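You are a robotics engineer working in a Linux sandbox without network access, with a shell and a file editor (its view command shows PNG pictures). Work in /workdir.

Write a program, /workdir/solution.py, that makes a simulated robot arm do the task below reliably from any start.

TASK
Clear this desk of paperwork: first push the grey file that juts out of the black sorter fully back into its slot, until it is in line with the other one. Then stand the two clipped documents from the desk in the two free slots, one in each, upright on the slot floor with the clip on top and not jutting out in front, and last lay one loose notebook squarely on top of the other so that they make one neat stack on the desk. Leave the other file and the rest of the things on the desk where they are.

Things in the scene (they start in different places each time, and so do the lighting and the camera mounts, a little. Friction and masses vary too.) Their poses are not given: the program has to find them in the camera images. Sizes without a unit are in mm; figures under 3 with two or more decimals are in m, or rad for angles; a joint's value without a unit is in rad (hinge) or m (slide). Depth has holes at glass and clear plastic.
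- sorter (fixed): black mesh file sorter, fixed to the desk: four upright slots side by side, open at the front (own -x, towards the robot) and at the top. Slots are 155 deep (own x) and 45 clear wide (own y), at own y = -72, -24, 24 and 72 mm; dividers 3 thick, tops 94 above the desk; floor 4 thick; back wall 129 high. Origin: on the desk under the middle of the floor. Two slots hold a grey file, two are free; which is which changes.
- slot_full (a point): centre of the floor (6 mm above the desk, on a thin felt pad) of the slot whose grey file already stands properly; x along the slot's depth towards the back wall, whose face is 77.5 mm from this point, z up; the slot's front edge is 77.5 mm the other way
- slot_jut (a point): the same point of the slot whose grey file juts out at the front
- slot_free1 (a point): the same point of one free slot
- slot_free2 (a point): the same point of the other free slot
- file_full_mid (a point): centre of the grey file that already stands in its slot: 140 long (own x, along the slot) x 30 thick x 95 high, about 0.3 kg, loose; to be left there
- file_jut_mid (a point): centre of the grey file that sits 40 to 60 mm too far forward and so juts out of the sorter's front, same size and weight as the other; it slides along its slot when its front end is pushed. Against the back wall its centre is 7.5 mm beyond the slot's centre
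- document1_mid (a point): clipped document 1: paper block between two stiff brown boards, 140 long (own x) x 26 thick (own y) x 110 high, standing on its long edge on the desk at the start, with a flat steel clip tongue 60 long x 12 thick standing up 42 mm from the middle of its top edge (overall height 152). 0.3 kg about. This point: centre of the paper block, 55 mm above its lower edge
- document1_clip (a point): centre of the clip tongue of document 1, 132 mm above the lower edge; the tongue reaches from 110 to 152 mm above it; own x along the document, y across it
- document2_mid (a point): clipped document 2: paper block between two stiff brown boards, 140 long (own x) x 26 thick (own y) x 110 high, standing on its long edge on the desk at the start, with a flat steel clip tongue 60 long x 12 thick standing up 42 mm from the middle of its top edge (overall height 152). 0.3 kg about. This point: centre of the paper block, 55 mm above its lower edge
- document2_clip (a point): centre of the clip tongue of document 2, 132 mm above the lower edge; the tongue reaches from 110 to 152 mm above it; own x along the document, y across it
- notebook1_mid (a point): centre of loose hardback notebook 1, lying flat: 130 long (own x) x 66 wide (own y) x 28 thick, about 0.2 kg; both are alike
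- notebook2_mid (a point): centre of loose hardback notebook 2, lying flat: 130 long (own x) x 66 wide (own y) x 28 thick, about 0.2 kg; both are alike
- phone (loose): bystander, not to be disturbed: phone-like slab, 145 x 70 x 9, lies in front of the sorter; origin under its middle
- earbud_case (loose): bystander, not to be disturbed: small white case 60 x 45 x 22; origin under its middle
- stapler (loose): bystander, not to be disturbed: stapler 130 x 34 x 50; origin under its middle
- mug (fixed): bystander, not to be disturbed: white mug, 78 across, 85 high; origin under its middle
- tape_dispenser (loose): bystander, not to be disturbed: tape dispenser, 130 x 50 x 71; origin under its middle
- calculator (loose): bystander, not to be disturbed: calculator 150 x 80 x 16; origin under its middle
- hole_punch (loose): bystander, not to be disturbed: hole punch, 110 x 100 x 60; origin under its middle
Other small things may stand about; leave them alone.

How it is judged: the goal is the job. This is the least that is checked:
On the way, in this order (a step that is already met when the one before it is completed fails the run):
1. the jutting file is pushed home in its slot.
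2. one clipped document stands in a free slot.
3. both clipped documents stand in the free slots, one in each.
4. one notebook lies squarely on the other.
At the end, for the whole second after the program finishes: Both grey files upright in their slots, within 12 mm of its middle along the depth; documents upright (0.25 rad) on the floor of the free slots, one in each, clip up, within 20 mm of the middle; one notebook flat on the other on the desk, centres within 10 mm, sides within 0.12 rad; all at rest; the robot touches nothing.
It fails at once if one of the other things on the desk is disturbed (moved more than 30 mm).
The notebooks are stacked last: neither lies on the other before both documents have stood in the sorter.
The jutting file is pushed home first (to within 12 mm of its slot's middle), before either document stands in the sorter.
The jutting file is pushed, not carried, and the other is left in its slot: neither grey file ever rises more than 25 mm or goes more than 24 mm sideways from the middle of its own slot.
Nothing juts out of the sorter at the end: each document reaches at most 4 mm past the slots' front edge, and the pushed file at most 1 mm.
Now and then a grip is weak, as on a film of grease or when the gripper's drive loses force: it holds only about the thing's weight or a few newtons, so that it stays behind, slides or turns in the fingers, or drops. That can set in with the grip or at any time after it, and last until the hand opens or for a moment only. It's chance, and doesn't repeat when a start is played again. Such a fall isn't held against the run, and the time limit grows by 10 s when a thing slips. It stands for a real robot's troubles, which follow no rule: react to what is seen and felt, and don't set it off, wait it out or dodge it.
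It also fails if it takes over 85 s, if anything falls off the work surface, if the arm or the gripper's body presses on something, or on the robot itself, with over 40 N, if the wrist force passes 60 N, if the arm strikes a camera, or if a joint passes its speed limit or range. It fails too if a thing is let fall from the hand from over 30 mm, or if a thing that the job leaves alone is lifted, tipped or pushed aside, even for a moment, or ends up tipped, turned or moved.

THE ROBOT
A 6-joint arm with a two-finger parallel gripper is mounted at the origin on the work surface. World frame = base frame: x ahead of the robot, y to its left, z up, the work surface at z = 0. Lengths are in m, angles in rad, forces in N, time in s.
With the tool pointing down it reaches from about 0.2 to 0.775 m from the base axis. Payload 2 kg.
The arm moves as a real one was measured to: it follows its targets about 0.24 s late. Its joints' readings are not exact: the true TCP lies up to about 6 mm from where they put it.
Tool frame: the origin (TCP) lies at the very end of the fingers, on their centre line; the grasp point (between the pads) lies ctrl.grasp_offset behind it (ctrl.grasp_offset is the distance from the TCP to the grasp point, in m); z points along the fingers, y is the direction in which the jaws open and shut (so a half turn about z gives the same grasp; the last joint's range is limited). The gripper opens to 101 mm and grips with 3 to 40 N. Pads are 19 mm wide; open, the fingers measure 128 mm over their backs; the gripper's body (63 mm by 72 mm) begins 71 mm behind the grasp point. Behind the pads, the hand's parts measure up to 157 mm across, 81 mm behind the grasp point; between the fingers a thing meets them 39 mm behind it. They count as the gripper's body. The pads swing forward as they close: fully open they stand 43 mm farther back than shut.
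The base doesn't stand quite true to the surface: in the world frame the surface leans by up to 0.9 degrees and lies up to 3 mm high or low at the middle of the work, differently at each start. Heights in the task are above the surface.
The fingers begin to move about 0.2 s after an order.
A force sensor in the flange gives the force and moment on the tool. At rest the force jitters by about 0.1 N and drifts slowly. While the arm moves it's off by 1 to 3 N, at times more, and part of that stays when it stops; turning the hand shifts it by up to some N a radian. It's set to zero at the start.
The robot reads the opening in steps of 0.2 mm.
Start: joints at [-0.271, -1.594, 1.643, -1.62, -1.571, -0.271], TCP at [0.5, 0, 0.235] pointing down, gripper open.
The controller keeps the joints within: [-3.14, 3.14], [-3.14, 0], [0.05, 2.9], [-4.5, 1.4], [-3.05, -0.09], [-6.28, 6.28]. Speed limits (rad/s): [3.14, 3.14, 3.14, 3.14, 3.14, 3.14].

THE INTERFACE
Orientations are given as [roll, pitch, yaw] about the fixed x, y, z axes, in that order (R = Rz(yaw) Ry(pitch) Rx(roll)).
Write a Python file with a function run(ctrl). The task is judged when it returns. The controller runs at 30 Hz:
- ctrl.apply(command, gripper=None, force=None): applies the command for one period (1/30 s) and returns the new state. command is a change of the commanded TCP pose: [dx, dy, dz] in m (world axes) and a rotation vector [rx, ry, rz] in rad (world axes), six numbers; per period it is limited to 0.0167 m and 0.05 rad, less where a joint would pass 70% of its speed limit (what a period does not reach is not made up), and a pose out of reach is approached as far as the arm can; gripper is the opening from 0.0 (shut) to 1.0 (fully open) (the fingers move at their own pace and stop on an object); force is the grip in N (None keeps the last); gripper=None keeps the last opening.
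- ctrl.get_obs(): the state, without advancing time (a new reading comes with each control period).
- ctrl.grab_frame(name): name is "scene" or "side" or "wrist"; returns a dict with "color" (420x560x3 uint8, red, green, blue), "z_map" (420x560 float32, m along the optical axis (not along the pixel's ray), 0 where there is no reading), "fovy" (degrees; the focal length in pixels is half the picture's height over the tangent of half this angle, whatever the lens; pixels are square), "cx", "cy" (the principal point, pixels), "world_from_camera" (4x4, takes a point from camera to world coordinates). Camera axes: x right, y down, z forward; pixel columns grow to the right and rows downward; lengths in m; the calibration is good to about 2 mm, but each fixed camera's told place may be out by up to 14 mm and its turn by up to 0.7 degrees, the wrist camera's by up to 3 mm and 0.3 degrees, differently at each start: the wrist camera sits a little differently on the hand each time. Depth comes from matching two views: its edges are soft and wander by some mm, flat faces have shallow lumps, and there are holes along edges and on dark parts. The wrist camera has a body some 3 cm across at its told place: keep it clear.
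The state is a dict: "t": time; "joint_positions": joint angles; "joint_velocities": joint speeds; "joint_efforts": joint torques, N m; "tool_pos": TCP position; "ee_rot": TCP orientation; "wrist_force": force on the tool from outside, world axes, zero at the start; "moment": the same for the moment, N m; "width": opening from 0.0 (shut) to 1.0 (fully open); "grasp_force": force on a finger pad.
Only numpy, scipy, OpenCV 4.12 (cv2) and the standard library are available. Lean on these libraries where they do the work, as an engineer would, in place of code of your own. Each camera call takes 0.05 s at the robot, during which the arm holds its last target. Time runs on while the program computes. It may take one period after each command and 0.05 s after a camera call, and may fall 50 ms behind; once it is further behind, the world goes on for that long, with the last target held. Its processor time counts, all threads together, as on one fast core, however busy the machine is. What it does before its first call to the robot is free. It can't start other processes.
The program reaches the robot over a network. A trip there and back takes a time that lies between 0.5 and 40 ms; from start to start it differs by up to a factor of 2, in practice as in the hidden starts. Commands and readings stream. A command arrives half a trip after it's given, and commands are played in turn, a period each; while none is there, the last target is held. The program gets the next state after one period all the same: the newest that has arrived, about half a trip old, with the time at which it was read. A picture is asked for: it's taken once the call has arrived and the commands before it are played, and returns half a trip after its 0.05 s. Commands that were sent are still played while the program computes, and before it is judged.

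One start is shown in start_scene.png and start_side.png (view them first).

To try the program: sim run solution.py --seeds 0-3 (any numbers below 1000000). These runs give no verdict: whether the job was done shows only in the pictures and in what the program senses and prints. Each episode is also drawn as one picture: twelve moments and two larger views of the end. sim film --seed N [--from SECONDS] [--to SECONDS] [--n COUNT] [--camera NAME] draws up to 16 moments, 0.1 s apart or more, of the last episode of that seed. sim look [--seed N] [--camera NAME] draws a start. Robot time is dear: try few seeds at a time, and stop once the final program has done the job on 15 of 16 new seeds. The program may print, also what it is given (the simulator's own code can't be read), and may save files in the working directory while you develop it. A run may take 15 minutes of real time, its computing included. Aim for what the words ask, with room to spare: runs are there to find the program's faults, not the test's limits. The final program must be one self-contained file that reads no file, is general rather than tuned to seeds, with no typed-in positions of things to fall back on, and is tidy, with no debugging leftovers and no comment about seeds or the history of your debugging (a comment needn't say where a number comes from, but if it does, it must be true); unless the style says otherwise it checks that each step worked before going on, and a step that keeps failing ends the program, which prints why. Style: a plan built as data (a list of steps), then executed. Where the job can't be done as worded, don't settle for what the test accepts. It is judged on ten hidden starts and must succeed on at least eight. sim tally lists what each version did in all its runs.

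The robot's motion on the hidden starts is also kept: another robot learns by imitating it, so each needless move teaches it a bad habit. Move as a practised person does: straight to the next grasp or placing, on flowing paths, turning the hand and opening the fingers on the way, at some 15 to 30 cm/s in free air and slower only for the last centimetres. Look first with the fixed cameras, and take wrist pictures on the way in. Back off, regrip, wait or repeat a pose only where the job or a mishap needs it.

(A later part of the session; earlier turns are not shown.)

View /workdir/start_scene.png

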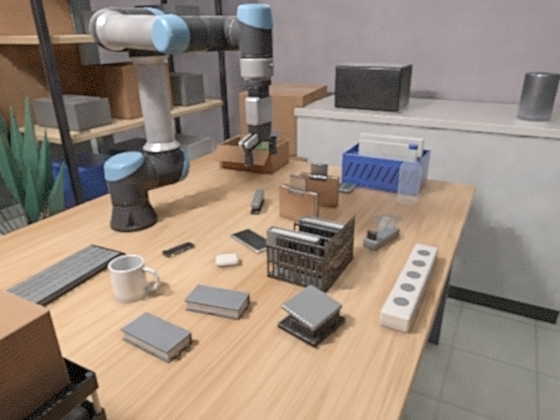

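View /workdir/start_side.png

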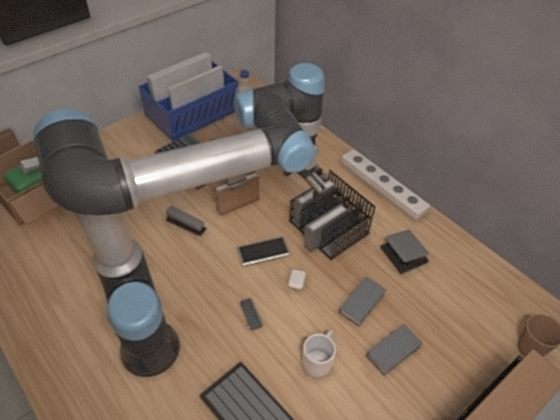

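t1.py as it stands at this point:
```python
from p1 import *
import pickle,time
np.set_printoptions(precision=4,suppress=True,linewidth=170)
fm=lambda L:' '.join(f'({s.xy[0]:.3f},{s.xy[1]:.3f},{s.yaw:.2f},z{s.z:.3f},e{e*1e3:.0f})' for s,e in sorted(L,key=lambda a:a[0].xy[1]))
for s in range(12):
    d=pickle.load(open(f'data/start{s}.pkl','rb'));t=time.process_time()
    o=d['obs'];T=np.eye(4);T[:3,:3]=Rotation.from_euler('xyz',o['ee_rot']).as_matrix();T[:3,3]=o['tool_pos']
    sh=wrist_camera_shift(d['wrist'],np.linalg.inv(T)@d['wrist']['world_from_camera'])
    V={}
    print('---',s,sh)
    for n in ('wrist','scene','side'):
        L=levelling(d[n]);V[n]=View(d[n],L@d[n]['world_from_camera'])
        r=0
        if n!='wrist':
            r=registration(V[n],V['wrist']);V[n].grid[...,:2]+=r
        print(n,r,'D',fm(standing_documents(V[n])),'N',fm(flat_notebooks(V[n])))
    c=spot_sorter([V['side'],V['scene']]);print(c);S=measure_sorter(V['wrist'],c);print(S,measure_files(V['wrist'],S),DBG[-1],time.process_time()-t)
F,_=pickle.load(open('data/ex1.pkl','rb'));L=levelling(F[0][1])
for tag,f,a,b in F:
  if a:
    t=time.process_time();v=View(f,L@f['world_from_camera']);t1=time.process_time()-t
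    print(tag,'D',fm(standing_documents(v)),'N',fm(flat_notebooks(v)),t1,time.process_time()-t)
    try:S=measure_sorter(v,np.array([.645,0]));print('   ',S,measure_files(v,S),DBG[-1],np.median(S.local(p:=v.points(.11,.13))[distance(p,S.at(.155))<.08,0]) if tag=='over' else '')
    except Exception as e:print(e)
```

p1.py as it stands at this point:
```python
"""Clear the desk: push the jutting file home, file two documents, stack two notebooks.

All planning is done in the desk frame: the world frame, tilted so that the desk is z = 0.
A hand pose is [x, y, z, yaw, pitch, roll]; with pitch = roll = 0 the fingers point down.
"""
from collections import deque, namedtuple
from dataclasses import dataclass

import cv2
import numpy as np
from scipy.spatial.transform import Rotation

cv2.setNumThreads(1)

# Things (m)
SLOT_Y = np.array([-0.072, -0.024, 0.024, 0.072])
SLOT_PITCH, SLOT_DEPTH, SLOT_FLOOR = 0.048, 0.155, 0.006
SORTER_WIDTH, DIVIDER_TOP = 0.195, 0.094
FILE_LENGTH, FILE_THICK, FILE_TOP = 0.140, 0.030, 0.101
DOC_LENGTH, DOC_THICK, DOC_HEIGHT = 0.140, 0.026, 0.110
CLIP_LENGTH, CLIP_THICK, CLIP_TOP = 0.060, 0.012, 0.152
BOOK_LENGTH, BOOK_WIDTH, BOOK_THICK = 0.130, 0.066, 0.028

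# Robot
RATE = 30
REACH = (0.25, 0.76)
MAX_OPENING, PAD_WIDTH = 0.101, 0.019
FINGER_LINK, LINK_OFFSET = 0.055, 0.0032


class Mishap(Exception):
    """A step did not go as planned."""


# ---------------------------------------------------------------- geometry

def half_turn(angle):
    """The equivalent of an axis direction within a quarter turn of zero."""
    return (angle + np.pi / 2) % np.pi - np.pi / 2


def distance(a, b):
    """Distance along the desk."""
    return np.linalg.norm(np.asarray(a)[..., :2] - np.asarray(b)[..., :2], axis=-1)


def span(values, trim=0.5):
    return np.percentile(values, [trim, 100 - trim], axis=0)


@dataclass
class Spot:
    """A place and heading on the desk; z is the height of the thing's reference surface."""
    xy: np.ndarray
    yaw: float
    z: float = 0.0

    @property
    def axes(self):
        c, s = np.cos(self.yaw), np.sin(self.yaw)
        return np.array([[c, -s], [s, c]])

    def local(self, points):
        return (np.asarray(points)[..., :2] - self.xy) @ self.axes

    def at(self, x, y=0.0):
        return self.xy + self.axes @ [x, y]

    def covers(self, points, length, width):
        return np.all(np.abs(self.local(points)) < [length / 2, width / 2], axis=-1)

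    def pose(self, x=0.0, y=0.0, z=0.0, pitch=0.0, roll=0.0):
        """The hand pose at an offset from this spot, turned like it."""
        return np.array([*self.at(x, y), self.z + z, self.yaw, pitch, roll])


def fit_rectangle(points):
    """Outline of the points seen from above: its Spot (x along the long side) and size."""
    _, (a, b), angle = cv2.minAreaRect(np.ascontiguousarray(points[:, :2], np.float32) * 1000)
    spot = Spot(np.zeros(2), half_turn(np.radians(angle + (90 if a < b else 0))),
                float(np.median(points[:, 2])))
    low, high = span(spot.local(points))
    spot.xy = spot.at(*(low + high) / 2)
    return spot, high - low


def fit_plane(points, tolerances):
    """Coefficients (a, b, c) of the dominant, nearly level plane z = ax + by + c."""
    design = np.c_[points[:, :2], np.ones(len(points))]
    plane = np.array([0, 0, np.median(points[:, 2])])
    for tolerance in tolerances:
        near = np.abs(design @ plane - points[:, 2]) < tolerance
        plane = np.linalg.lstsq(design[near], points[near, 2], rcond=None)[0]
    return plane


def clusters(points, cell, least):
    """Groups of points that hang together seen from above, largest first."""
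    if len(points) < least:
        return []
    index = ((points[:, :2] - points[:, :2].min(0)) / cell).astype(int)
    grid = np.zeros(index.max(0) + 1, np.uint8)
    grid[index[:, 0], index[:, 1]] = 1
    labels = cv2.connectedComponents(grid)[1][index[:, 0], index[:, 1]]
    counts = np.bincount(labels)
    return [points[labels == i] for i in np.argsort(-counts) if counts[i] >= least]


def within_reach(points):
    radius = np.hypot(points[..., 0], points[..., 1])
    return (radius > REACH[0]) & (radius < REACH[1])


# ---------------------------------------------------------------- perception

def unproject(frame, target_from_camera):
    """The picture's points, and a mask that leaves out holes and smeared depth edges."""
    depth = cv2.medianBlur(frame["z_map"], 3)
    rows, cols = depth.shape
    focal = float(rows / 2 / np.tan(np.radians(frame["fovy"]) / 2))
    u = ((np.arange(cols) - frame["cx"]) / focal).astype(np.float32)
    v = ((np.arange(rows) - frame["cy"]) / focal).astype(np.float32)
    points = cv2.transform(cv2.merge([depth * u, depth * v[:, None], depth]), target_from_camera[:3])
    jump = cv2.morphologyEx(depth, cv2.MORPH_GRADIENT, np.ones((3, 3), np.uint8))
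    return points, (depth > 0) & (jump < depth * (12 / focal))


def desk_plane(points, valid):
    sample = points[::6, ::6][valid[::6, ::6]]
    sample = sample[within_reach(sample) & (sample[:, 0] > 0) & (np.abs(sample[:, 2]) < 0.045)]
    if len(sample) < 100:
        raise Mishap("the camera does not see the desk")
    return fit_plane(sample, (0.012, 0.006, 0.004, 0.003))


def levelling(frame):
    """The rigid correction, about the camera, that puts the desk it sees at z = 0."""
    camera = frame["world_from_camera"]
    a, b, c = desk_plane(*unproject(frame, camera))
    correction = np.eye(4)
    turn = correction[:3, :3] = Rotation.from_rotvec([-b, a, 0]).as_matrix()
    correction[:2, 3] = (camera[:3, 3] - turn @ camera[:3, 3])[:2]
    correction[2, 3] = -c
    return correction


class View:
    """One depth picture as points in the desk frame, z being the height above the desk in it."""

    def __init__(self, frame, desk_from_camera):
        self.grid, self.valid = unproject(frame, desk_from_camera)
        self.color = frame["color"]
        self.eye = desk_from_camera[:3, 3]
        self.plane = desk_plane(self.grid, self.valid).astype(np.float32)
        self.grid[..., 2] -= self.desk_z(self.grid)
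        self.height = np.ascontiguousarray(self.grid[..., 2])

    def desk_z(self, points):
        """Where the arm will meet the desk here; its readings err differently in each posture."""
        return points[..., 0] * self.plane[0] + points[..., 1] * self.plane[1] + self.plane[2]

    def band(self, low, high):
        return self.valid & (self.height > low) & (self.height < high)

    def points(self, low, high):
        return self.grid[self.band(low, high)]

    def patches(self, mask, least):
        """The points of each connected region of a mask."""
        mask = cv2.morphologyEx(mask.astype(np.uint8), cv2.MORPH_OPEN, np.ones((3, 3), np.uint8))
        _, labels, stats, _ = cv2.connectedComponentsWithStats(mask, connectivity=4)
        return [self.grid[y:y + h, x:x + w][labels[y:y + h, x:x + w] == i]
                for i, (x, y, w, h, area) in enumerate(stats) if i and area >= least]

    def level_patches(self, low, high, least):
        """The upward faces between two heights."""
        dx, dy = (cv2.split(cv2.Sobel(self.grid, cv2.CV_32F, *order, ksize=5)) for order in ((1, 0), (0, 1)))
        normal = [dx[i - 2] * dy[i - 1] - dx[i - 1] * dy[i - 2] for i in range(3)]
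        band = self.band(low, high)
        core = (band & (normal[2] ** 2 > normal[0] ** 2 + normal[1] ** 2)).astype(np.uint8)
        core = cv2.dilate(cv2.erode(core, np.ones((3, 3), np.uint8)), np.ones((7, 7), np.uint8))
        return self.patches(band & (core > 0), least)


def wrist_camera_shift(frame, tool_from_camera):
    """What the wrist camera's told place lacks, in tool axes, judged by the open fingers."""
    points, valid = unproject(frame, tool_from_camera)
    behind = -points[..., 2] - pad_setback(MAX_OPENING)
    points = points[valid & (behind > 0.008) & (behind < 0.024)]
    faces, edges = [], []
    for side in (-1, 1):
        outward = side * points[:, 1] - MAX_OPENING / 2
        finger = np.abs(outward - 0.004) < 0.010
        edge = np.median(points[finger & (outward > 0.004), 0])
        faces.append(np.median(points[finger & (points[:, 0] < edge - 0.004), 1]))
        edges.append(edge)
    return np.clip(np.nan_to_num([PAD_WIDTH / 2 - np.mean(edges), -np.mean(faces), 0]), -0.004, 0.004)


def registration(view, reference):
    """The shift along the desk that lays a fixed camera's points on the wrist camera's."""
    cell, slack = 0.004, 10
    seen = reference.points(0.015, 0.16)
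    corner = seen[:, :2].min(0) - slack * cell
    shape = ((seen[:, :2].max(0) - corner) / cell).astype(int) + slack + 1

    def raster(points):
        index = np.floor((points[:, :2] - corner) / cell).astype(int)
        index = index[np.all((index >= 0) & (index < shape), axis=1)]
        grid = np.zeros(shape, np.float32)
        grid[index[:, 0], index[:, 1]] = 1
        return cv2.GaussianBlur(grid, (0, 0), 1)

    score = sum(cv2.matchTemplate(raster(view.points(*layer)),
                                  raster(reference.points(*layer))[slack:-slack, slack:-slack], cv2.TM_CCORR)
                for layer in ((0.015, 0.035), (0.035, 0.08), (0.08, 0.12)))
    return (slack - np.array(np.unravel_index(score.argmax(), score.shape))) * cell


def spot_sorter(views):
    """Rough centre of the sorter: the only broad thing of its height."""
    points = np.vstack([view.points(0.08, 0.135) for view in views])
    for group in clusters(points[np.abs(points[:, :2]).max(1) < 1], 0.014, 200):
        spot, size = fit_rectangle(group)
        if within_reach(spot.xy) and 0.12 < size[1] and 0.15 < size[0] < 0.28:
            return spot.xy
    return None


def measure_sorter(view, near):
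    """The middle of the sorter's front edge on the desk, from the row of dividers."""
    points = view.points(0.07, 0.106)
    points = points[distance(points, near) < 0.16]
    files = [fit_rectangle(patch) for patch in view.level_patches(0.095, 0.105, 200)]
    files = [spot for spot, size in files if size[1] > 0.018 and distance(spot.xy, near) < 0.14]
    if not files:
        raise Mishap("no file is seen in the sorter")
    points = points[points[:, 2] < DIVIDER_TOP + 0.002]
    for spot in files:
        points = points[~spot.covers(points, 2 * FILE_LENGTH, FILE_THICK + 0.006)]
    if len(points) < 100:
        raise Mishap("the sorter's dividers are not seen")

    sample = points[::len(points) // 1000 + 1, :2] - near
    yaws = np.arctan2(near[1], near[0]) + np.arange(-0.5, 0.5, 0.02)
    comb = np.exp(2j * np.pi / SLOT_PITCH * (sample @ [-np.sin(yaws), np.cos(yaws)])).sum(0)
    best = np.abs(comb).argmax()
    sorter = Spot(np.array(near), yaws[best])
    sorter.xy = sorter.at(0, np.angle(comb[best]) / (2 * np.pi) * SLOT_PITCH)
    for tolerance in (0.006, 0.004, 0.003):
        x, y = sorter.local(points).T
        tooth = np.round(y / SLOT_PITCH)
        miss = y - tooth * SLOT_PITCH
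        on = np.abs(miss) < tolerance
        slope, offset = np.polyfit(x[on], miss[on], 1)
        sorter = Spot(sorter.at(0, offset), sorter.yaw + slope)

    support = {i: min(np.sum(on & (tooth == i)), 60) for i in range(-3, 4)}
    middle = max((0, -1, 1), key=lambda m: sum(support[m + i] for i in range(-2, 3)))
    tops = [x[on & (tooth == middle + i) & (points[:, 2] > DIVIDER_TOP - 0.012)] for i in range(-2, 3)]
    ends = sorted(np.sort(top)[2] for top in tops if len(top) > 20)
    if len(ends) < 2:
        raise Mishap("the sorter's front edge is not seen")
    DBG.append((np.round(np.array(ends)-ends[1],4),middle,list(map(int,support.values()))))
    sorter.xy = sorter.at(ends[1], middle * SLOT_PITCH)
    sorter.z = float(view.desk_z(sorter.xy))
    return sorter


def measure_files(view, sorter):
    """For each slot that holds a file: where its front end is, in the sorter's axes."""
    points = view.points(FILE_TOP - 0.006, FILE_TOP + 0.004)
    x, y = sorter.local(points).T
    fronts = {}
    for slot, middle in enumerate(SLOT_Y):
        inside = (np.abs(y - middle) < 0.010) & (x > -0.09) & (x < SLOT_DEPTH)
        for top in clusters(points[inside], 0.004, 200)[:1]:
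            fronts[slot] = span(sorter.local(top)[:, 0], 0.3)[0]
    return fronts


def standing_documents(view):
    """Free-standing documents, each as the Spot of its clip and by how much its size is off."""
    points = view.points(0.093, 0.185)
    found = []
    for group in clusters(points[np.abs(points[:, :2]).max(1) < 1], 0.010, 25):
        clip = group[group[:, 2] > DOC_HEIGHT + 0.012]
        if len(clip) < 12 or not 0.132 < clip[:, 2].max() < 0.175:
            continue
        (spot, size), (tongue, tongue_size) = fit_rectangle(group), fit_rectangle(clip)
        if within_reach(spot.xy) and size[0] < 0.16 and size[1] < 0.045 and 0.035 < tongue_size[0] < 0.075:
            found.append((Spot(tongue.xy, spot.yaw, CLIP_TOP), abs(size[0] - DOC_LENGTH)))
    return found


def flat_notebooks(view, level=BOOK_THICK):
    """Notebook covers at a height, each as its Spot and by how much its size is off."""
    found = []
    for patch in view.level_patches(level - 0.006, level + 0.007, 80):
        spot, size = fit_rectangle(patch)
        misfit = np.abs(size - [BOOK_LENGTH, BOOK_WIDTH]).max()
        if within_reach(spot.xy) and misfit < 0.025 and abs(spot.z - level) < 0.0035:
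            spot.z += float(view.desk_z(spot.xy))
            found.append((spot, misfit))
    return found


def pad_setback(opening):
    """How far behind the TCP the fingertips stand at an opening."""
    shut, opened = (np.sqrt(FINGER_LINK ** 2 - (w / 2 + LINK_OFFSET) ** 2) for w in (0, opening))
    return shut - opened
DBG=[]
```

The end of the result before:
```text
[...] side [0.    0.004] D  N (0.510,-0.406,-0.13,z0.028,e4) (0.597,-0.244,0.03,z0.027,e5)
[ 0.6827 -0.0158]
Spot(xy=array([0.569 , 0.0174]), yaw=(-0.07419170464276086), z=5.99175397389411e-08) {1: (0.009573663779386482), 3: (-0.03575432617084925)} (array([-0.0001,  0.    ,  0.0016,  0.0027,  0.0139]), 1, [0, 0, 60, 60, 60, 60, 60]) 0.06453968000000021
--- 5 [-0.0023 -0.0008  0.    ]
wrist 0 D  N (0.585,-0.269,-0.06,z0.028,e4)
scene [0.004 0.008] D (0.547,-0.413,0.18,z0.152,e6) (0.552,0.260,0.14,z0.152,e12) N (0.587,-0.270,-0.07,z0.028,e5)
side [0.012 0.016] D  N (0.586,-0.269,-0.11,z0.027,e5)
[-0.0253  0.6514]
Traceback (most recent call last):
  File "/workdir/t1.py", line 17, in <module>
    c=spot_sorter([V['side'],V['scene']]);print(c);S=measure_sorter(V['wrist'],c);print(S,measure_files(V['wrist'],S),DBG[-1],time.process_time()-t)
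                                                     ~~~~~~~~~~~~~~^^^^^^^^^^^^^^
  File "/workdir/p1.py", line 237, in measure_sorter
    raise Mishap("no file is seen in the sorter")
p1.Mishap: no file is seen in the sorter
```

```bash
cd /workdir; python3 - <<'E'
s=open('p1.py').read()
a=s.index('def spot_sorter');b=s.index('def measure_sorter')
s=s[:a]+'''def spot_sorter(views):
    """Rough centre of the sorter: the broadest black and grey thing of its height."""
    cell, half = 0.01, 100
    grid = np.zeros((2 * half, 2 * half), np.float32)
    for view in views:
        band = view.band(DIVIDER_TOP - 0.012, FILE_TOP + 0.004)
        points = view.grid[band][np.ptp(view.color[band], axis=1) < 40]
        index = (points[within_reach(points), :2] / cell + half).astype(int)
        grid[index[:, 0], index[:, 1]] += 1
    density = cv2.GaussianBlur(np.sqrt(grid), (0, 0), 0.07 / cell)
    return (np.array(np.unravel_index(density.argmax(), grid.shape)) + 0.5 - half) * cell


'''+s[b:]
s=s.replace("and size[0] < 0.16 and","and 0.1 < size[0] < 0.16 and").replace("distance(points, near) < 0.16]","distance(points, near) < 0.18]")
a=s.index('def flat_notebooks')
s=s[:a]+'''def measure_document(view, guess):
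    """The top of the clip of the upright document near a guess, from close by; None if there is none."""
    points = view.points(0.10, 0.18)
    points = points[distance(points, guess.xy) < 0.16]
    clips = []
    for clip in clusters(points[points[:, 2] > CLIP_TOP - 0.012], 0.005, 60):
        spot, size = fit_rectangle(clip[clip[:, 2] > np.percentile(clip[:, 2], 95) - 0.010])
        if 0.045 < size[0] < 0.07 and size[1] < 0.02:
            clips.append((spot, clip))
    if not clips:
        return None
    spot, clip = min(clips, key=lambda c: distance(c[0].xy, guess.xy))
    top = np.median(clip[spot.covers(clip, 0.04, 0.006), 2])
    shoulder = top - (CLIP_TOP - DOC_HEIGHT)
    edge = points[(np.abs(points[:, 2] - shoulder + 0.001) < 0.006) & spot.covers(points, 0.16, 0.046)]
    if len(edge) > 100:
        body, size = fit_rectangle(edge)
        if size[0] > 0.09 and size[1] < DOC_THICK + 0.006:
            spot.yaw = body.yaw
    spot.z = float(top + view.desk_z(spot.xy))
    return spot


'''+s[a:]
open('p1.py','w').write(s)
s=open('t1.py').read()
s+="    print('     ',measure_document(v,Spot(np.array([.545,.25]),0)),measure_document(v,Spot(np.array([.47,.41]),0)))\n"
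open('t1.py','w').write(s)
E
python3 t1.py | sed 's/np.float64//g'
```

```text
--- 0 [ 0.001 -0.001  0.   ]
wrist 0 D  N (0.554,-0.254,-0.06,z0.028,e4)
scene [-0.004  0.012] D (0.545,0.253,0.23,z0.152,e16) (0.477,0.410,-0.11,z0.152,e11) N (0.504,-0.399,-0.06,z0.027,e3) (0.550,-0.255,-0.07,z0.028,e7)
side [0.    0.012] D  N (0.511,-0.399,-0.03,z0.027,e2) (0.552,-0.255,-0.08,z0.027,e4)
[ 0.635 -0.055]
Spot(xy=array([ 0.5705, -0.0074]), yaw=(-0.08352105238956964), z=-2.3411467065542747e-07) {0: (-0.049651113533455665), 1: (0.008810926150025699)} (array([-0.0004,  0.    ,  0.0019,  0.002 ,  0.0033]), 1, [0, 0, 60, 60, 60, 60, 60]) 0.24021509400000007
--- 1 [0.0008 0.002  0.    ]
wrist 0 D  N (0.579,-0.254,-0.17,z0.028,e3)
scene [-0.004  0.012] D (0.494,-0.399,-0.11,z0.152,e11) (0.551,0.258,0.06,z0.152,e11) N (0.577,-0.255,-0.15,z0.028,e6)
side [-0.012  0.012] D  N (0.577,-0.251,-0.21,z0.028,e10)
[0.635 0.065]
Spot(xy=array([0.5772, 0.0256]), yaw=(0.07934861977999891), z=-5.411622536755649e-07) {2: (-0.04017886681031222), 3: (0.00820969007388994)} (array([-0.    ,  0.    ,  0.0006,  0.0025,  0.0026]), -1, [60, 60, 60, 60, 60, 0, 0]) 0.07602060899999996
--- 2 [ 0.0018 -0.0004  0.    ]
wrist 0 D (0.465,-0.260,0.09,z0.152,e6) N (0.494,0.265,-0.03,z0.028,e4)
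scene [0.    0.008] D (0.465,-0.268,0.06,z0.152,e5) (0.524,0.406,-0.03,z0.152,e15) N (0.508,-0.403,0.15,z0.027,e6) (0.494,0.264,0.03,z0.029,e8)
side [0.    0.004] D (0.469,-0.268,-0.04,z0.152,e10) N (0.512,-0.406,0.12,z0.026,e8)
[ 0.615 -0.015]
Spot(xy=array([ 0.5506, -0.0064]), yaw=(-0.07557404199150627), z=1.721222427303961e-07) {1: (0.008299797149549268), 2: (-0.04251495203041676)} (array([-0.0001,  0.    ,  0.0004,  0.0005,  0.0068]), 0, [0, 60, 60, 60, 60, 60, 0]) 0.0774561199999999
--- 3 [-0.0008 -0.0002  0.    ]
wrist 0 D  N (0.452,-0.250,-0.15,z0.028,e5) (0.578,0.260,0.06,z0.028,e4)
scene [0.008 0.   ] D (0.484,-0.402,0.15,z0.152,e7) (0.517,0.414,-0.03,z0.152,e17) N (0.450,-0.252,-0.17,z0.027,e5)
side [ 0.012 -0.004] D (0.489,-0.402,0.08,z0.152,e11) N (0.452,-0.251,-0.18,z0.028,e10) (0.583,0.260,0.06,z0.027,e6)
[ 0.605 -0.025]
Spot(xy=array([ 0.5391, -0.0147]), yaw=(0.020155172103640102), z=2.952219203160731e-06) {1: (0.009909013049548318), 2: (-0.033156333841062376)} (array([-0.0007,  0.    ,  0.0008,  0.0015,  0.0037]), 0, [0, 60, 60, 60, 60, 60, 0]) 0.07133359500000003
--- 4 [-0.0005 -0.0003  0.    ]
wrist 0 D (0.457,0.257,-0.06,z0.152,e5) N (0.596,-0.242,0.04,z0.028,e2)
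scene [0.004 0.004] D (0.457,0.257,0.02,z0.152,e18) (0.480,0.414,0.02,z0.152,e14) N (0.502,-0.404,-0.16,z0.028,e4) (0.592,-0.241,0.03,z0.028,e6)
side [0.    0.004] D  N (0.510,-0.406,-0.13,z0.028,e4) (0.597,-0.244,0.03,z0.027,e5)
[0.645 0.005]
Spot(xy=array([0.569 , 0.0174]), yaw=(-0.07316092314661557), z=5.988710425700331e-08) {1: (0.009557405565506683), 3: (-0.03566051257766429)} (array([-0.0001,  0.    ,  0.0009,  0.0016,  0.0026]), 0, [0, 60, 60, 60, 60, 60, 0]) 0.07156616500000013
--- 5 [-0.0023 -0.0008  0.    ]
wrist 0 D  N (0.585,-0.269,-0.06,z0.028,e4)
scene [0.004 0.008] D (0.547,-0.413,0.18,z0.152,e6) (0.552,0.260,0.14,z0.152,e12) N (0.587,-0.270,-0.07,z0.028,e5)
side [0.012 0.016] D  N (0.586,-0.269,-0.11,z0.027,e5)
[0.645 0.025]
Spot(xy=array([0.5824, 0.0194]), yaw=(-0.03863917400690356), z=4.987641983426983e-07) {1: (-0.048518886939148), 3: (0.008662445026812689)} (array([-0.0002,  0.    ,  0.0004,  0.002 ,  0.0036]), 0, [0, 60, 60, 60, 60, 60, 0]) 0.07048739400000015
--- 6 [-0.0009 -0.001   0.    ]
wrist 0 D  N (0.475,-0.248,0.19,z0.028,e3)
scene [0.004 0.004] D (0.593,0.256,0.04,z0.152,e7) N (0.488,-0.397,0.09,z0.028,e5) (0.476,-0.249,0.22,z0.027,e5)
side [-0.004  0.   ] D  N (0.488,-0.395,0.07,z0.027,e4) (0.476,-0.245,0.21,z0.028,e3)
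[ 0.635 -0.005]
Spot(xy=array([ 0.573 , -0.0136]), yaw=(0.06697043676378699), z=-6.199222798073776e-07) {1: (-0.03704488136154887), 3: (0.011589208762760246)} (array([-0.0001,  0.    ,  0.0008,  0.0011,  0.0022]), 0, [0, 60, 60, 60, 60, 60, 0]) 0.07026748399999994
--- 7 [-0.0005  0.0008  0.    ]
wrist 0 D (0.480,-0.245,0.13,z0.152,e6) N (0.473,0.257,0.11,z0.028,e4)
scene [-0.008  0.012] D (0.480,-0.397,-0.13,z0.152,e10) (0.467,-0.243,0.11,z0.152,e5) N (0.469,0.267,0.13,z0.027,e8) (0.462,0.412,-0.18,z0.027,e10)
side [0.016 0.004] D (0.503,-0.407,-0.17,z0.152,e9) (0.483,-0.253,0.06,z0.152,e4) N (0.474,0.258,0.04,z0.027,e3)
[ 0.625 -0.025]
Spot(xy=array([ 0.5569, -0.0096]), yaw=(0.07260644618109334), z=1.0376681286995626e-07) {0: (0.010354433803786502), 2: (-0.05183581801258138)} (array([-0.0012,  0.    ,  0.0005,  0.0006,  0.0009]), 0, [0, 60, 60, 60, 60, 60, 0]) 0.07961694200000013
--- 8 [0.0003 0.001  0.    ]
wrist 0 D (0.456,-0.248,0.10,z0.152,e5) N (0.576,0.262,-0.03,z0.028,e3)
scene [-0.016  0.008] D (0.476,-0.392,-0.09,z0.152,e10) (0.449,-0.250,0.10,z0.152,e10) N (0.520,0.402,0.14,z0.025,e11)
side [0.   0.02] D (0.484,-0.392,-0.16,z0.152,e12) (0.457,-0.249,0.09,z0.152,e7) N (0.577,0.266,-0.04,z0.026,e13)
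[ 0.625 -0.055]
Spot(xy=array([ 0.5599, -0.0205]), yaw=(0.08858381846263452), z=-5.1132028299637435e-09) {0: (-0.039891684722319826), 1: (0.010505301837313642)} (array([-0.0005,  0.    ,  0.0001,  0.0005,  0.0008]), 1, [0, 0, 60, 60, 60, 60, 60]) 0.07241841599999987
--- 9 [-0.0005 -0.0012  0.    ]
wrist 0 D (0.514,-0.237,0.04,z0.152,e6) N (0.543,0.271,0.01,z0.028,e4)
scene [0.008 0.004] D (0.541,-0.397,0.20,z0.152,e7) (0.514,-0.244,0.03,z0.152,e9) N (0.543,0.279,-0.05,z0.028,e23) (0.563,0.402,0.05,z0.028,e16)
side [-0.004 -0.008] D (0.550,-0.395,0.15,z0.152,e13) (0.519,-0.238,0.06,z0.152,e14) N (0.543,0.272,-0.06,z0.029,e7)
[ 0.655 -0.005]
Spot(xy=array([0.5773, 0.0015]), yaw=(-0.01114760760735214), z=-7.938807739038402e-08) {1: (0.007665580362114661), 3: (-0.0369029027909945)} (array([-0.0019,  0.    ,  0.0002,  0.0008,  0.0022]), 0, [0, 60, 60, 60, 60, 60, 0]) 0.07198378500000002
--- 10 [0.0016 0.0017 0.    ]
wrist 0 D  N (0.530,-0.255,0.07,z0.028,e4)
scene [-0.004  0.   ] D (0.507,-0.407,-0.12,z0.152,e6) (0.604,0.262,0.37,z0.152,e15) N (0.528,-0.255,0.10,z0.028,e5)
side [-0.008 -0.004] D (0.510,-0.409,-0.16,z0.152,e11) N (0.531,-0.257,0.04,z0.028,e5)
[0.625 0.025]
Spot(xy=array([0.5528, 0.0242]), yaw=(-0.05188244650784894), z=7.205552721550899e-07) {1: (0.009177570799787243), 3: (-0.03676991786081997)} (array([-0.0011,  0.    ,  0.0001,  0.0002,  0.007 ]), 0, [0, 60, 60, 60, 60, 60, 0]) 0.06841036300000014
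--- 11 [ 0.0018 -0.0009  0.    ]
wrist 0 D (0.498,0.258,-0.11,z0.152,e7) N (0.578,-0.258,-0.09,z0.028,e3)
scene [0.008 0.016] D (0.526,-0.404,0.16,z0.152,e6) (0.497,0.266,-0.10,z0.152,e10) N (0.578,-0.255,-0.09,z0.027,e4)
side [0.004 0.   ] D (0.533,-0.404,0.13,z0.152,e8) N (0.581,-0.256,-0.07,z0.027,e6)
[ 0.605 -0.015]
Spot(xy=array([0.5424, 0.0123]), yaw=(-0.08462651814282272), z=1.019253644314622e-07) {0: (-0.048567124282499645), 2: (0.009652192456404926)} (array([-0.0006,  0.    ,  0.0005,  0.001 ,  0.0035]), 0, [0, 60, 60, 38, 60, 60, 0]) 0.07668962900000009
g1 D  N (0.554,-0.254,-0.07,z0.028,e4) 0.0033679719999999413 0.016713772999999987
    Spot(xy=array([ 0.5711, -0.0073]), yaw=(-0.08404560257087641), z=-2.5783161631318854e-07) {0: (-0.05070274205044435), 1: (0.008239198453392226)} (array([-0.0001,  0.    ,  0.0012,  0.0018,  0.0024]), 0, [0, 60, 60, 60, 60, 60, 0]) 
      None None
g0.85 D  N (0.554,-0.254,-0.08,z0.028,e3) 0.0023882909999999313 0.010760987999999916
    Spot(xy=array([ 0.5705, -0.0073]), yaw=(-0.08593713448482779), z=1.2682569242554577e-05) {0: (-0.0493773537527457), 1: (0.008740539461210166)} (array([-0.0005,  0.    ,  0.0008,  0.0021,  0.0023]), 0, [0, 60, 60, 60, 60, 60, 0]) 
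      None None
g0.65 D  N (0.554,-0.254,-0.07,z0.028,e3) 0.0029549319999999657 0.010031917999999918
    Spot(xy=array([ 0.571 , -0.0074]), yaw=(-0.08481567417255464), z=2.0677112758222795e-05) {0: (-0.04995879926623319), 1: (0.008335391939908727)} (array([-0.0006,  0.    ,  0.001 ,  0.0013,  0.0015]), 0, [0, 60, 60, 60, 60, 60, 0]) 
      None None
g0.4 D  N (0.554,-0.254,-0.05,z0.028,e3) 0.0022747419999999963 0.010059458000000188
    Spot(xy=array([ 0.5704, -0.0075]), yaw=(-0.083299832866706), z=-3.014976556208405e-07) {0: (-0.05003554502412988), 1: (0.009006073753399792)} (array([-0.0002,  0.    ,  0.002 ,  0.002 ,  0.0026]), 0, [0, 60, 60, 60, 60, 60, 0]) 
      None None
g0.12 D  N (0.554,-0.254,-0.07,z0.028,e3) 0.002502441999999938 0.009691246999999903
    Spot(xy=array([ 0.5716, -0.0075]), yaw=(-0.0844486125335984), z=1.5342756043004816e-05) {0: (-0.050714314437789794), 1: (0.007755585517569182)} (array([-0.0004,  0.    ,  0.0005,  0.0007,  0.0019]), 0, [0, 60, 60, 60, 60, 60, 0]) 
      None None
g0 D  N (0.554,-0.254,-0.06,z0.028,e3) 0.0022881420000000485 0.010211608000000094
    Spot(xy=array([ 0.5711, -0.0074]), yaw=(-0.08566170071941606), z=2.449697789272501e-05) {0: (-0.049928760570862096), 1: (0.008117291651512072)} (array([-0.0003,  0.    ,  0.0003,  0.0008,  0.0018]), 0, [0, 60, 60, 60, 60, 60, 0]) 
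      None None
over D (0.541,0.252,0.20,z0.152,e5) N (0.554,-0.254,-0.08,z0.028,e3) 0.0025203220000000748 0.010705268000000157
    Spot(xy=array([ 0.5723, -0.0073]), yaw=(-0.0887946651671362), z=0.00016362302418601504) {0: (-0.022524852103561352), 1: (0.006652746963653927)} (array([-0.0016,  0.    ,  0.0013,  0.0028,  0.0033]), 0, [0, 60, 60, 60, 60, 60, 0]) 0.1524032077292134
      Spot(xy=array([0.5384, 0.2513]), yaw=(0.2005222482243254), z=0.15199992100509752) None
m9 D (0.541,0.253,0.18,z0.152,e6) N (0.554,-0.254,-0.07,z0.028,e4) 0.002256201999999874 0.011310629000000016
    Spot(xy=array([ 0.5714, -0.0072]), yaw=(-0.08334474074137803), z=-0.00017492278709174068) {0: (-0.05061622718201272), 1: (0.008478390892741924)} (array([-0.0015,  0.    ,  0.0017,  0.0018,  0.0025]), 0, [0, 60, 60, 60, 60, 60, 0]) 
      Spot(xy=array([0.5406, 0.2532]), yaw=(0.18239401081561524), z=0.15174991756111048) None
m19 D (0.541,0.253,0.21,z0.152,e7) N  0.0026168220000000186 0.010518468000000114
    Spot(xy=array([ 0.5714, -0.0064]), yaw=(-0.0880114055774528), z=-0.0007974168063804053) {0: (-0.050772386334139864), 1: (0.007977284474289572)} (array([-0.001 ,  0.    ,  0.0003,  0.0007,  0.0016]), 0, [0, 60, 60, 60, 60, 60, 0]) 
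      Spot(xy=array([0.5405, 0.2534]), yaw=(0.21221775317800384), z=0.15115735504412037) None
m29 D (0.541,0.253,0.21,z0.152,e12) (0.471,0.407,-0.05,z0.152,e6) N  0.0022150120000001827 0.010627718000000064
    Spot(xy=array([ 0.5713, -0.0062]), yaw=(-0.09104821934139488), z=-0.0015177847432243147) {0: (-0.05090106935694062), 1: (0.0072491874163551125)} (array([-0.0031,  0.    ,  0.    ,  0.0004]), 0, [0, 0, 60, 60, 60, 60, 0]) 
      Spot(xy=array([0.5406, 0.2531]), yaw=(0.20849305607741897), z=0.15034741203691043) Spot(xy=array([0.4711, 0.4074]), yaw=(-0.050966644835554575), z=0.1507271025091138)
m39 D (0.540,0.254,0.22,z0.152,e9) (0.470,0.408,-0.08,z0.152,e6) N  0.002613422000000032 0.008797605999999902
no file is seen in the sorter
      Spot(xy=array([0.5397, 0.2536]), yaw=(0.21685807835087156), z=0.1496713429873191) Spot(xy=array([0.4703, 0.4078]), yaw=(-0.05171059888606866), z=0.14992999449205932)
m49 D (0.540,0.255,0.21,z0.152,e8) N  0.002195952000000112 0.00949382700000001
no file is seen in the sorter
      Spot(xy=array([0.5398, 0.2547]), yaw=(0.18001610756779707), z=0.14891254137586657) Spot(xy=array([0.4751, 0.4081]), yaw=(-0.034168090469608), z=0.14913960483543376)
left D (0.540,0.255,0.19,z0.152,e7) (0.470,0.409,-0.06,z0.152,e8) N  0.0026142419999999333 0.009986968000000207
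no file is seen in the sorter
      Spot(xy=array([0.5397, 0.2545]), yaw=(0.18869500002047235), z=0.1486136658798614) Spot(xy=array([0.47  , 0.4087]), yaw=(-0.06339388658824596), z=0.14882854034918494)
left2 D (0.540,0.254,0.20,z0.152,e9) (0.470,0.408,-0.04,z0.152,e7) N  0.002321381999999872 0.009494926999999986
no file is seen in the sorter
      Spot(xy=array([0.5398, 0.2537]), yaw=(0.19861880376946184), z=0.14989704565170228) Spot(xy=array([0.4703, 0.4078]), yaw=(-0.04320379657408324), z=0.15009921597641973)
```

```bash
cd /workdir; python3 - <<'E'
s=open('p1.py').read()
s=s.replace("DBG=[]\n","")
s=''.join(l for l in s.splitlines(True) if 'DBG' not in l)
s=s.replace("sorter.at(ends[1], middle","sorter.at(ends[1] - EDGE_LOSS, middle")
s=s.replace('''        for top in clusters(points[inside], 0.004, 200)[:1]:
            fronts[slot] = span(sorter.local(top)[:, 0], 0.3)[0]
''','''        tops = clusters(points[inside], 0.004, 200)
        if tops:
            fronts[slot] = span(sorter.local(np.vstack(tops))[:, 0], 0.3)[0] - EDGE_LOSS
''')
s=s.replace('''FINGER_LINK, LINK_OFFSET = 0.055, 0.0032
''','''FINGER_LINK, LINK_OFFSET = 0.055, 0.0032
EDGE_LOSS = 0.001               # depth pictures round edges off by about this much

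# Motion (m/s, rad/s, s, N)
TRAVEL, CARRY, APPROACH, CREEP = 0.28, 0.24, 0.14, 0.015
TURN_SPEED, RAMP_TIME = 1.0, 0.35
GRIP_FORCE, TOUCH_FORCE, BUMP_FORCE = 30.0, 2.5, 20.0
CLIP_GRIP = 0.033               # fingertips below the top of the clip
CLIP_OPENING, CLIP_RELEASE = 0.042, 0.030
BOOK_GRIP = 0.022               # fingertips below the notebook's cover
BOOK_OPENING, BOOK_RELEASE = 0.086, 0.082
CARRY_GAP = 0.048               # least air between the desk and a carried thing
ATTEMPTS = 4
''')
open('p1.py','w').write(s)
E
cat > p2.py <<'E'


# ---------------------------------------------------------------- motion

def hand_rotation(pose):
    return Rotation.from_euler("ZYX", pose[3:] + [0, 0, np.pi])


def stroke_fractions(seconds):
    """Share of a stroke for each period: a steady run of this length with smooth ramps."""
    run = max(seconds, np.sqrt(seconds * RAMP_TIME))
    ramp = np.hanning(int(min(run, RAMP_TIME) * RATE * 1.3) + 3)[1:-1]
    speed = np.convolve(np.ones(int(run * RATE) + 1), ramp)
    return speed / speed.sum()


class Arm:
    """Moves the hand in straight strokes; strokes that overlap in time round their corner."""

    def __init__(self, ctrl, desk_from_world):
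        self.ctrl = ctrl
        self.desk_from_world = desk_from_world
        self.tilt = Rotation.from_matrix(desk_from_world[:3, :3])
        self.obs = ctrl.get_obs()
        self.forces = deque([self.obs["wrist_force"]], maxlen=8)
        self.target, self.goal = self.pose, self.pose
        self.sent = self.target[:3].copy(), hand_rotation(self.target)
        self.strokes = []
        self.jaws = MAX_OPENING
        self.held_width = None

    @property
    def pose(self):
        position = self.tilt.apply(self.obs["tool_pos"]) + self.desk_from_world[:3, 3]
        turn = self.tilt * Rotation.from_euler("xyz", self.obs["ee_rot"]) * Rotation.from_rotvec([np.pi, 0, 0])
        return np.r_[position, turn.as_euler("ZYX")]

    @property
    def opening(self):
        return self.obs["width"] * MAX_OPENING

    def force(self, periods=2):
        return np.mean(list(self.forces)[-periods:], axis=0)

    def tick(self):
        for stroke in self.strokes:
            self.target = self.target + stroke.popleft()
        self.strokes = [stroke for stroke in self.strokes if stroke]
        position, rotation = self.sent
        shift = self.target[:3] - position
        turn = (hand_rotation(self.target) * rotation.inv()).as_rotvec()
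        shift /= max(1, np.linalg.norm(shift) / 0.015)
        turn /= max(1, np.linalg.norm(turn) / 0.045)
        self.sent = position + shift, Rotation.from_rotvec(turn) * rotation
        command = self.tilt.apply([shift, turn], inverse=True).ravel()
        self.obs = self.ctrl.apply(command.tolist(), gripper=self.jaws / MAX_OPENING, force=GRIP_FORCE)
        self.forces.append(self.obs["wrist_force"])

    def halt(self):
        """Stay where the hand is now; the targets had run ahead of it."""
        here = self.pose
        here[3] += 2 * np.pi * np.round((self.target[3] - here[3]) / (2 * np.pi))
        self.target, self.goal, self.strokes = here, here.copy(), []

    def advance(self, periods, until=None):
        """Play some periods, minding bumps and the grip; True if `until` stopped the hand."""
        limit = max(BUMP_FORCE, np.linalg.norm(self.force()) + 10)
        for _ in range(periods):
            self.tick()
            if until and until():
                self.halt()
                return True
            if self.held_width and self.opening < self.held_width - 0.006:
                self.halt()
                self.held_width = None
                raise Mishap("it slipped out of the fingers")
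            if np.linalg.norm(self.force(1)) > limit:
                self.halt()
                raise Mishap("the hand bumped into something")
        return False

    def move(self, pose, speed, blend=0.0, until=None):
        """Head for a pose; returns when `blend` metres are left, so that the next stroke flows on."""
        change = pose - self.goal
        length = np.linalg.norm(change[:3])
        fractions = stroke_fractions(max(length / speed, np.linalg.norm(change[3:]) / TURN_SPEED))
        self.strokes.append(deque(np.outer(fractions, change)))
        self.goal = np.array(pose)
        return self.finish(blend, until)

    def finish(self, blend=0.0, until=None):
        """Play the strokes until at most `blend` metres of them are left."""
        steps = np.zeros((max(map(len, self.strokes), default=0), 6))
        for stroke in self.strokes:
            steps[:len(stroke)] += stroke
        left = np.cumsum(np.linalg.norm(steps[::-1] * [1, 1, 1, 0.1, 0.1, 0.1], axis=1))
        return self.advance(int(np.sum(left >= blend)), until)

    def rise(self, height, blend=0.0):
        if height > self.goal[2]:
            self.move(np.r_[self.goal[:2], height, self.goal[3:]], CARRY, blend)

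    def settle(self, tolerance=0.001, until=None):
        """Let the lagging arm catch up with its targets."""
        if self.finish(until=until):
            return True
        for _ in range(RATE // 2):
            if np.linalg.norm(self.pose[:3] - self.goal[:3]) < tolerance:
                break
            if self.advance(1, until):
                return True
        return False

    def grip(self, width):
        """Close on a thing of this width."""
        self.jaws = 0.0
        recent = deque(maxlen=3)
        for period in range(2 * RATE):
            self.advance(1)
            recent.append(self.opening)
            if period > 9 and np.ptp(recent) < 0.0005:
                break
        if abs(self.opening - width) > 0.005:
            raise Mishap(f"the fingers closed to {self.opening * 1000:.0f} mm, not {width * 1000:.0f}")
        self.held_width = width

    def release(self, opening):
        self.held_width = None
        self.jaws = opening
        for _ in range(RATE):
            self.tick()
            if self.opening > opening - 0.010:
                break

    def set_down(self, pose, margin=0.004):
        """Lower the held thing to where it should rest, creeping the last bit until it is borne."""
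        unloaded = self.force(8)[2]
        above = pose + [0, 0, margin, 0, 0, 0]
        if self.move(above, APPROACH, until=lambda: self.force()[2] > unloaded + 2 * TOUCH_FORCE):
            return
        unloaded = self.force(8)[2]
        below = pose - [0, 0, 0.010, 0, 0, 0]
        if not self.move(below, CREEP, until=lambda: self.force()[2] > unloaded + TOUCH_FORCE):
            self.settle()


# ---------------------------------------------------------------- the job

class Sightings:
    """The best view so far of each thing of one kind."""

    def __init__(self):
        self.entries = []

    def __iter__(self):
        return (spot for spot, _ in sorted(self.entries, key=lambda entry: entry[1]))

    def add(self, spot, doubt):
        if all(doubt <= old_doubt for old, old_doubt in self.entries if distance(old.xy, spot.xy) < 0.06):
            self.forget(spot)
            self.entries.append((spot, doubt))

    def forget(self, spot):
        self.entries = [entry for entry in self.entries if distance(entry[0].xy, spot.xy) >= 0.06]


class Job:
    """What is known of the desk, and the actions that the plan is made of."""

    def __init__(self, ctrl):
        self.ctrl = ctrl
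        self.documents, self.notebooks = Sightings(), Sightings()

    # Looking

    def survey(self):
        """Align the cameras; find the sorter, its files, the loose things and the clutter."""
        frames = {name: self.ctrl.grab_frame(name) for name in ("scene", "side", "wrist")}
        obs = self.ctrl.get_obs()
        tool = np.eye(4)
        tool[:3, :3], tool[:3, 3] = Rotation.from_euler("xyz", obs["ee_rot"]).as_matrix(), obs["tool_pos"]
        mount = np.linalg.inv(tool) @ frames["wrist"]["world_from_camera"]
        self.tool_from_camera = mount.copy()
        self.tool_from_camera[:3, 3] += wrist_camera_shift(frames["wrist"], mount)
        self.mount_fix = np.linalg.inv(mount) @ self.tool_from_camera
        self.desk_from_told = {name: levelling(frame) for name, frame in frames.items()}
        self.arm = Arm(self.ctrl, self.desk_from_told["wrist"])

        wrist = self.view("wrist", frames["wrist"])
        for name in ("scene", "side"):
            self.desk_from_told[name][:2, 3] += registration(self.view(name, frames[name]), wrist)
        fixed = [self.view(name, frames[name]) for name in ("scene", "side")]
        self.sorter = measure_sorter(wrist, spot_sorter(fixed))
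        self.files = measure_files(wrist, self.sorter)
        if len(self.files) != 2:
            raise Mishap(f"{len(self.files)} files are seen in the sorter, not 2")
        self.free_slots = [slot for slot in range(len(SLOT_Y)) if slot not in self.files]
        for view in (*fixed, wrist):
            self.note(view)
        clutter = np.vstack([group for view in (*fixed, wrist)
                             for group in clusters(view.points(0.036, 0.17)[within_reach(view.points(0.036, 0.17))], 0.006, 20)])
        self.clutter = clutter[~self.sorter.covers(clutter, 2 * SLOT_DEPTH + 0.06, SORTER_WIDTH + 0.06)][::2]

    def view(self, camera, frame=None):
        frame = frame or self.ctrl.grab_frame(camera)
        pose = self.desk_from_told[camera] @ frame["world_from_camera"]
        return View(frame, pose @ self.mount_fix if camera == "wrist" else pose)

    def note(self, view):
        for sightings, detect in ((self.documents, standing_documents), (self.notebooks, flat_notebooks)):
            for spot, misfit in detect(view):
                if not self.in_sorter(spot.xy):
                    sightings.add(spot, misfit + 0.01 * distance(view.eye, spot.xy))
        return view

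    def look(self, camera="wrist"):
        return self.note(self.view(camera))

    def slot(self, index):
        return Spot(self.sorter.at(SLOT_DEPTH / 2, SLOT_Y[index]), self.sorter.yaw, self.sorter.z + SLOT_FLOOR)

    def in_sorter(self, points, margin=0.0):
        middle = Spot(self.sorter.at(SLOT_DEPTH / 2), self.sorter.yaw)
        return middle.covers(points, SLOT_DEPTH + 2 * margin, SORTER_WIDTH + 2 * margin)

    # Carrying

    def route(self, start, end, half_width):
        """Waypoints along the desk that keep a carried thing clear of the sorter's front corners."""
        lane, flank = -DOC_LENGTH / 2 - 0.030, SORTER_WIDTH / 2 + half_width + 0.030
        path = [self.sorter.local(start), self.sorter.local(end)]
        for y in sorted((-flank, flank), key=lambda y: abs(y - path[0][1])):
            (x0, y0), (x1, y1) = path[-2:]
            if (y0 - y) * (y1 - y) < 0 and x0 + (x1 - x0) * (y - y0) / (y1 - y0) > lane + 0.002:
                path.insert(-1, np.array([lane, y]))
        return [self.sorter.at(*point) for point in path]

    def carry(self, end, yaw, hang, half_width, least_gap=CARRY_GAP, blend=0.04):
        """Lift the held thing, whose underside is `hang` below the TCP, and take it over `end`."""
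        arm = self.arm
        path = self.route(arm.goal[:2], end, half_width)
        gap = least_gap
        for a, b in zip(path, path[1:]):
            for xy in np.linspace(a, b, int(distance(a, b) / 0.02) + 2):
                below = self.clutter[Spot(xy, yaw).covers(self.clutter, DOC_LENGTH + 0.024, 2 * half_width + 0.03), 2]
                if len(below) > 5:
                    gap = max(gap, below.max() + 0.025)
        arm.rise(hang + gap, blend=0.035)
        for xy in path[1:]:
            arm.move(np.array([*xy, hang + gap, yaw, 0, 0]), CARRY, blend if xy is path[-1] else 0.045)

    def forget(self, spot):
        """Strike out a thing that leaves its place."""
        self.documents.forget(spot)
        self.notebooks.forget(spot)
        self.clutter = self.clutter[~spot.covers(self.clutter, DOC_LENGTH + 0.04, 0.09)]

    # The jutting file

    def push_file(self):
        arm, sorter = self.arm, self.sorter
        jutting, other = sorted(self.files, key=self.files.get)
        y, height = SLOT_Y[jutting], 0.066
        start = self.files[jutting] - PAD_WIDTH / 2 - 0.018
        home = np.clip(self.files[other] + 0.001, 0.006, 0.012) - PAD_WIDTH / 2
        arm.jaws = 0.0
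        arm.move(sorter.pose(start - 0.006, y, FILE_TOP + 0.015), 0.18, blend=0.04)
        arm.move(sorter.pose(start, y, height), APPROACH, blend=0.012)
        arm.move(sorter.pose(home, y, height), 0.06)
        arm.settle()
        arm.move(sorter.pose(home - 0.015, y, height + 0.01), APPROACH, blend=0.012)
        arm.rise(0.20, blend=0.02)

        view = self.look()
        self.sorter = measure_sorter(view, sorter.at(SLOT_DEPTH / 2))
        self.files.update(measure_files(view, self.sorter))
        print('sorter',sorter,self.sorter,self.files)#DBG
        if self.files[jutting] < max(0.003, min(self.files[other], 0.011) - 0.004):
            raise Mishap("the file is not yet in line with the other")

    # The documents

    def file_document(self):
        arm = self.arm
        known = list(self.documents)[:len(self.free_slots)]
        if not known:
            raise Mishap("no document is seen")
        document = min(known, key=lambda spot: abs(self.sorter.local(spot.xy)[1]))
        side = self.sorter.local(document.xy)[1]
        index = min(self.free_slots, key=lambda slot: abs(SLOT_Y[slot] - side))
        slot = self.slot(index)

        arm.jaws = CLIP_OPENING
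        arm.move(document.pose(z=0.035), TRAVEL, blend=0.04)
        guess, document = document, measure_document(self.look(), document)
        print('doc',guess,document)#DBG
        if document is None:
            raise Mishap("the document is not where it was seen")
        arm.move(document.pose(z=0.030), APPROACH, blend=0.02)
        arm.move(document.pose(z=-CLIP_GRIP), APPROACH)
        arm.jaws = 0.0
        arm.advance(1)
        self.look("scene")
        self.look("side")
        arm.grip(CLIP_THICK)
        self.forget(document)

        hang = CLIP_TOP - CLIP_GRIP
        self.carry(slot.at(-SLOT_DEPTH / 2 - DOC_LENGTH / 2 - 0.030), slot.yaw, hang, DOC_THICK / 2)
        self.view("wrist")
        arm.finish(0.025)
        arm.move(slot.pose(-0.001, z=hang + 0.016), APPROACH, blend=0.015)
        arm.set_down(slot.pose(-0.001, z=hang))
        print('down',arm.goal[2]-slot.z-hang)#DBG
        arm.release(CLIP_RELEASE)
        arm.rise(0.205, blend=0.015)
        placed = measure_document(self.look(), slot)
        print('placed',placed and (slot.local(placed.xy),placed.z-slot.z,placed.yaw-slot.yaw))#DBG
        self.free_slots.remove(index)

    # The notebooks

    def stack_notebooks(self):
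        arm = self.arm
        known = list(self.notebooks)[:2]
        print(self.notebooks.entries)#DBG
        if len(known) < 2:
            raise Mishap("two notebooks are not seen")
        book, base = sorted(known, key=lambda spot: distance(spot.xy, arm.goal))
        reach = BOOK_GRIP + pad_setback(BOOK_WIDTH)
        arm.jaws = BOOK_OPENING
        side = np.sign(self.sorter.local(book.xy)[1])
        hover = book.pose(z=0.07)
        share = np.clip((side * 0.17 - self.sorter.local(arm.goal)[1]) / (self.sorter.local(hover)[1] - self.sorter.local(arm.goal)[1]), 0, 1)
        edge = arm.goal + share * (hover - arm.goal)
        edge[2] = 0.18
        arm.move(edge, TRAVEL, blend=0.05)
        arm.move(hover, TRAVEL, blend=0.04)
        seen = [spot for spot, misfit in flat_notebooks(self.look()) if distance(spot.xy, book.xy) < 0.05]
        print('book',book,seen)#DBG
        book = seen[0]
        arm.move(book.pose(z=0.02), CARRY, blend=0.04)
        arm.move(book.pose(z=-reach), APPROACH)
        arm.settle(0.006)
        arm.grip(BOOK_WIDTH)
        self.forget(book)
        base = next(iter(self.notebooks))
        hang = BOOK_THICK - reach
        self.carry(base.xy, base.yaw, hang, BOOK_WIDTH / 2, least_gap=0.06, blend=0.07)
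        seen = [s for s in flat_notebooks(self.view("wrist")) if distance(s[0].xy, base.xy) < 0.05]
        print('base',base,seen)#DBG
        if seen and seen[0][1] < 0.008:
            base = seen[0][0]
        arm.move(base.pose(z=hang + 0.025), CARRY, blend=0.02)
        arm.set_down(base.pose(z=hang))
        print('down',arm.goal[2]-base.z-hang)#DBG
        arm.release(BOOK_RELEASE)
        arm.rise(0.14)
        print('top',flat_notebooks(self.view("wrist"), 2 * BOOK_THICK))#DBG


Step = namedtuple("Step", "name action")

PLAN = [
    Step("survey the desk", Job.survey),
    Step("push the jutting file home", Job.push_file),
    Step("file the first document", Job.file_document),
    Step("file the second document", Job.file_document),
    Step("stack the notebooks", Job.stack_notebooks),
]


def run(ctrl):
    job = Job(ctrl)
    for step in PLAN:
        try:
            step.action(job)
        except Mishap as e:
            print(step.name, e, job.arm.obs['t'])
            for _ in range(30): job.arm.tick()
            for n in ('wrist','scene','side'): job.view(n)
            return
E
cat > rec.py <<'E'

_run=run
class Rec:
    def __init__(s,c): s.c=c;s.L=[];s.F=[];s.grasp_offset=c.grasp_offset
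    def get_obs(s): return s.c.get_obs()
    def apply(s,cmd,gripper=None,force=None):
        gripper,force=inject(s,gripper,force)
        o=s.c.apply(cmd,gripper=gripper,force=force);s.L.append((cmd,gripper,o));return o
    def grab_frame(s,n):
        f=s.c.grab_frame(n);s.F.append((n,f,s.c.get_obs()));return f
def inject(s,g,f): return g,f
def run(ctrl):
    import pickle,time,traceback
    np.set_printoptions(precision=4,suppress=True,linewidth=170,legacy='1.25')
    Spot.__repr__=lambda s:f'<{s.xy[0]:.4f},{s.xy[1]:.4f} a{s.yaw:.3f} z{s.z:.4f}>'
    r=Rec(ctrl)
    try:_run(r)
    except Exception: print(traceback.format_exc())
    finally:
        n=f'data/tmp{time.time_ns()}.pkl';pickle.dump((r.F,r.L),open('/workdir/'+n,'wb'));print('SAVED',n)
E
cat > go.sh <<'E'
#!/bin/bash
# usage: go.sh seeds [extra.py]
cd /workdir; cat p1.py p2.py rec.py $2 > dev.py; cat p1.py p2.py | grep -v '#DBG' > solution.py
sim run dev.py --seeds $1 > out.txt
awk '/^seed [0-9]+:/{s=$2;sub(":","",s)} /SAVED/{system("mv "$2" data/r"s".pkl");next} {print}' out.txt
E
chmod +x go.sh; time ./go.sh 0-1
```

```text
seed 0: ran (16.31 s, 0.12 s of it while the program computed)
  peaks (forces smoothed over 0.04 s; joint_speed as a share of its limit): {'wrist_N': 12.11, 'joint_speed': 0.17}
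  printed:
    sorter <0.5705,-0.0063 a-0.084 z-0.0000> <0.5704,-0.0080 a-0.090 z0.0008> {0: 0.010623919284465034, 1: 0.008193069497039528}
    doc <0.5449,0.2530 a0.235 z0.1520> <0.5414,0.2532 a0.211 z0.1506>
    down 5.0000993702850605e-05
    placed (array([-0.0017,  0.0007]), 0.15098239501382144, -0.011014526695965116)
    doc <0.4766,0.4097 a-0.108 z0.1520> None
    file the second document the document is not where it was seen 13.7583
seed 1: ran (30.85 s, 0.12 s of it while the program computed)
  peaks (forces smoothed over 0.04 s; joint_speed as a share of its limit): {'wrist_N': 15.02, 'joint_speed': 0.18}
  printed:
    sorter <0.5771,0.0235 a0.079 z0.0000> <0.5760,0.0233 a0.083 z-0.0000> {2: 0.010324935877947538, 3: 0.009078001034385257}
    doc <0.5506,0.2581 a0.063 z0.1520> <0.5522,0.2588 a0.081 z0.1513>
    down 0.0013176086428964146
    placed (array([-0.0012,  0.0002]), 0.15247020255313876, -0.010897900184656736)
    doc <0.4937,-0.3988 a-0.110 z0.1520> <0.5011,-0.3992 a-0.175 z0.1538>
    down 0.00050550278457627
    placed None
    [(<0.5622,0.4059 a-0.108 z0.0271>, 0.0056332660709614586), (<0.5794,-0.2568 a-0.163 z0.0298>, 0.0034320199548435906)]
    book <0.5794,-0.2568 a-0.163 z0.0298> [<0.5795,-0.2564 a-0.171 z0.0291>]
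    base <0.5622,0.4059 a-0.108 z0.0271> [(<0.5615,0.4050 a-0.121 z0.0266>, 0.002869150189785341)]
    down -0.0005233033556257781
    top [(<0.5615,0.4059 a-0.115 z0.0540>, 0.0030306632066169348)]
seed 0 drawn, picture: /workdir/pics/film_17_0.png
seed 1 drawn, picture: /workdir/pics/film_17_1.png
2 run

real	0m25.456s
user	0m0.044s
sys	0m0.011s
```

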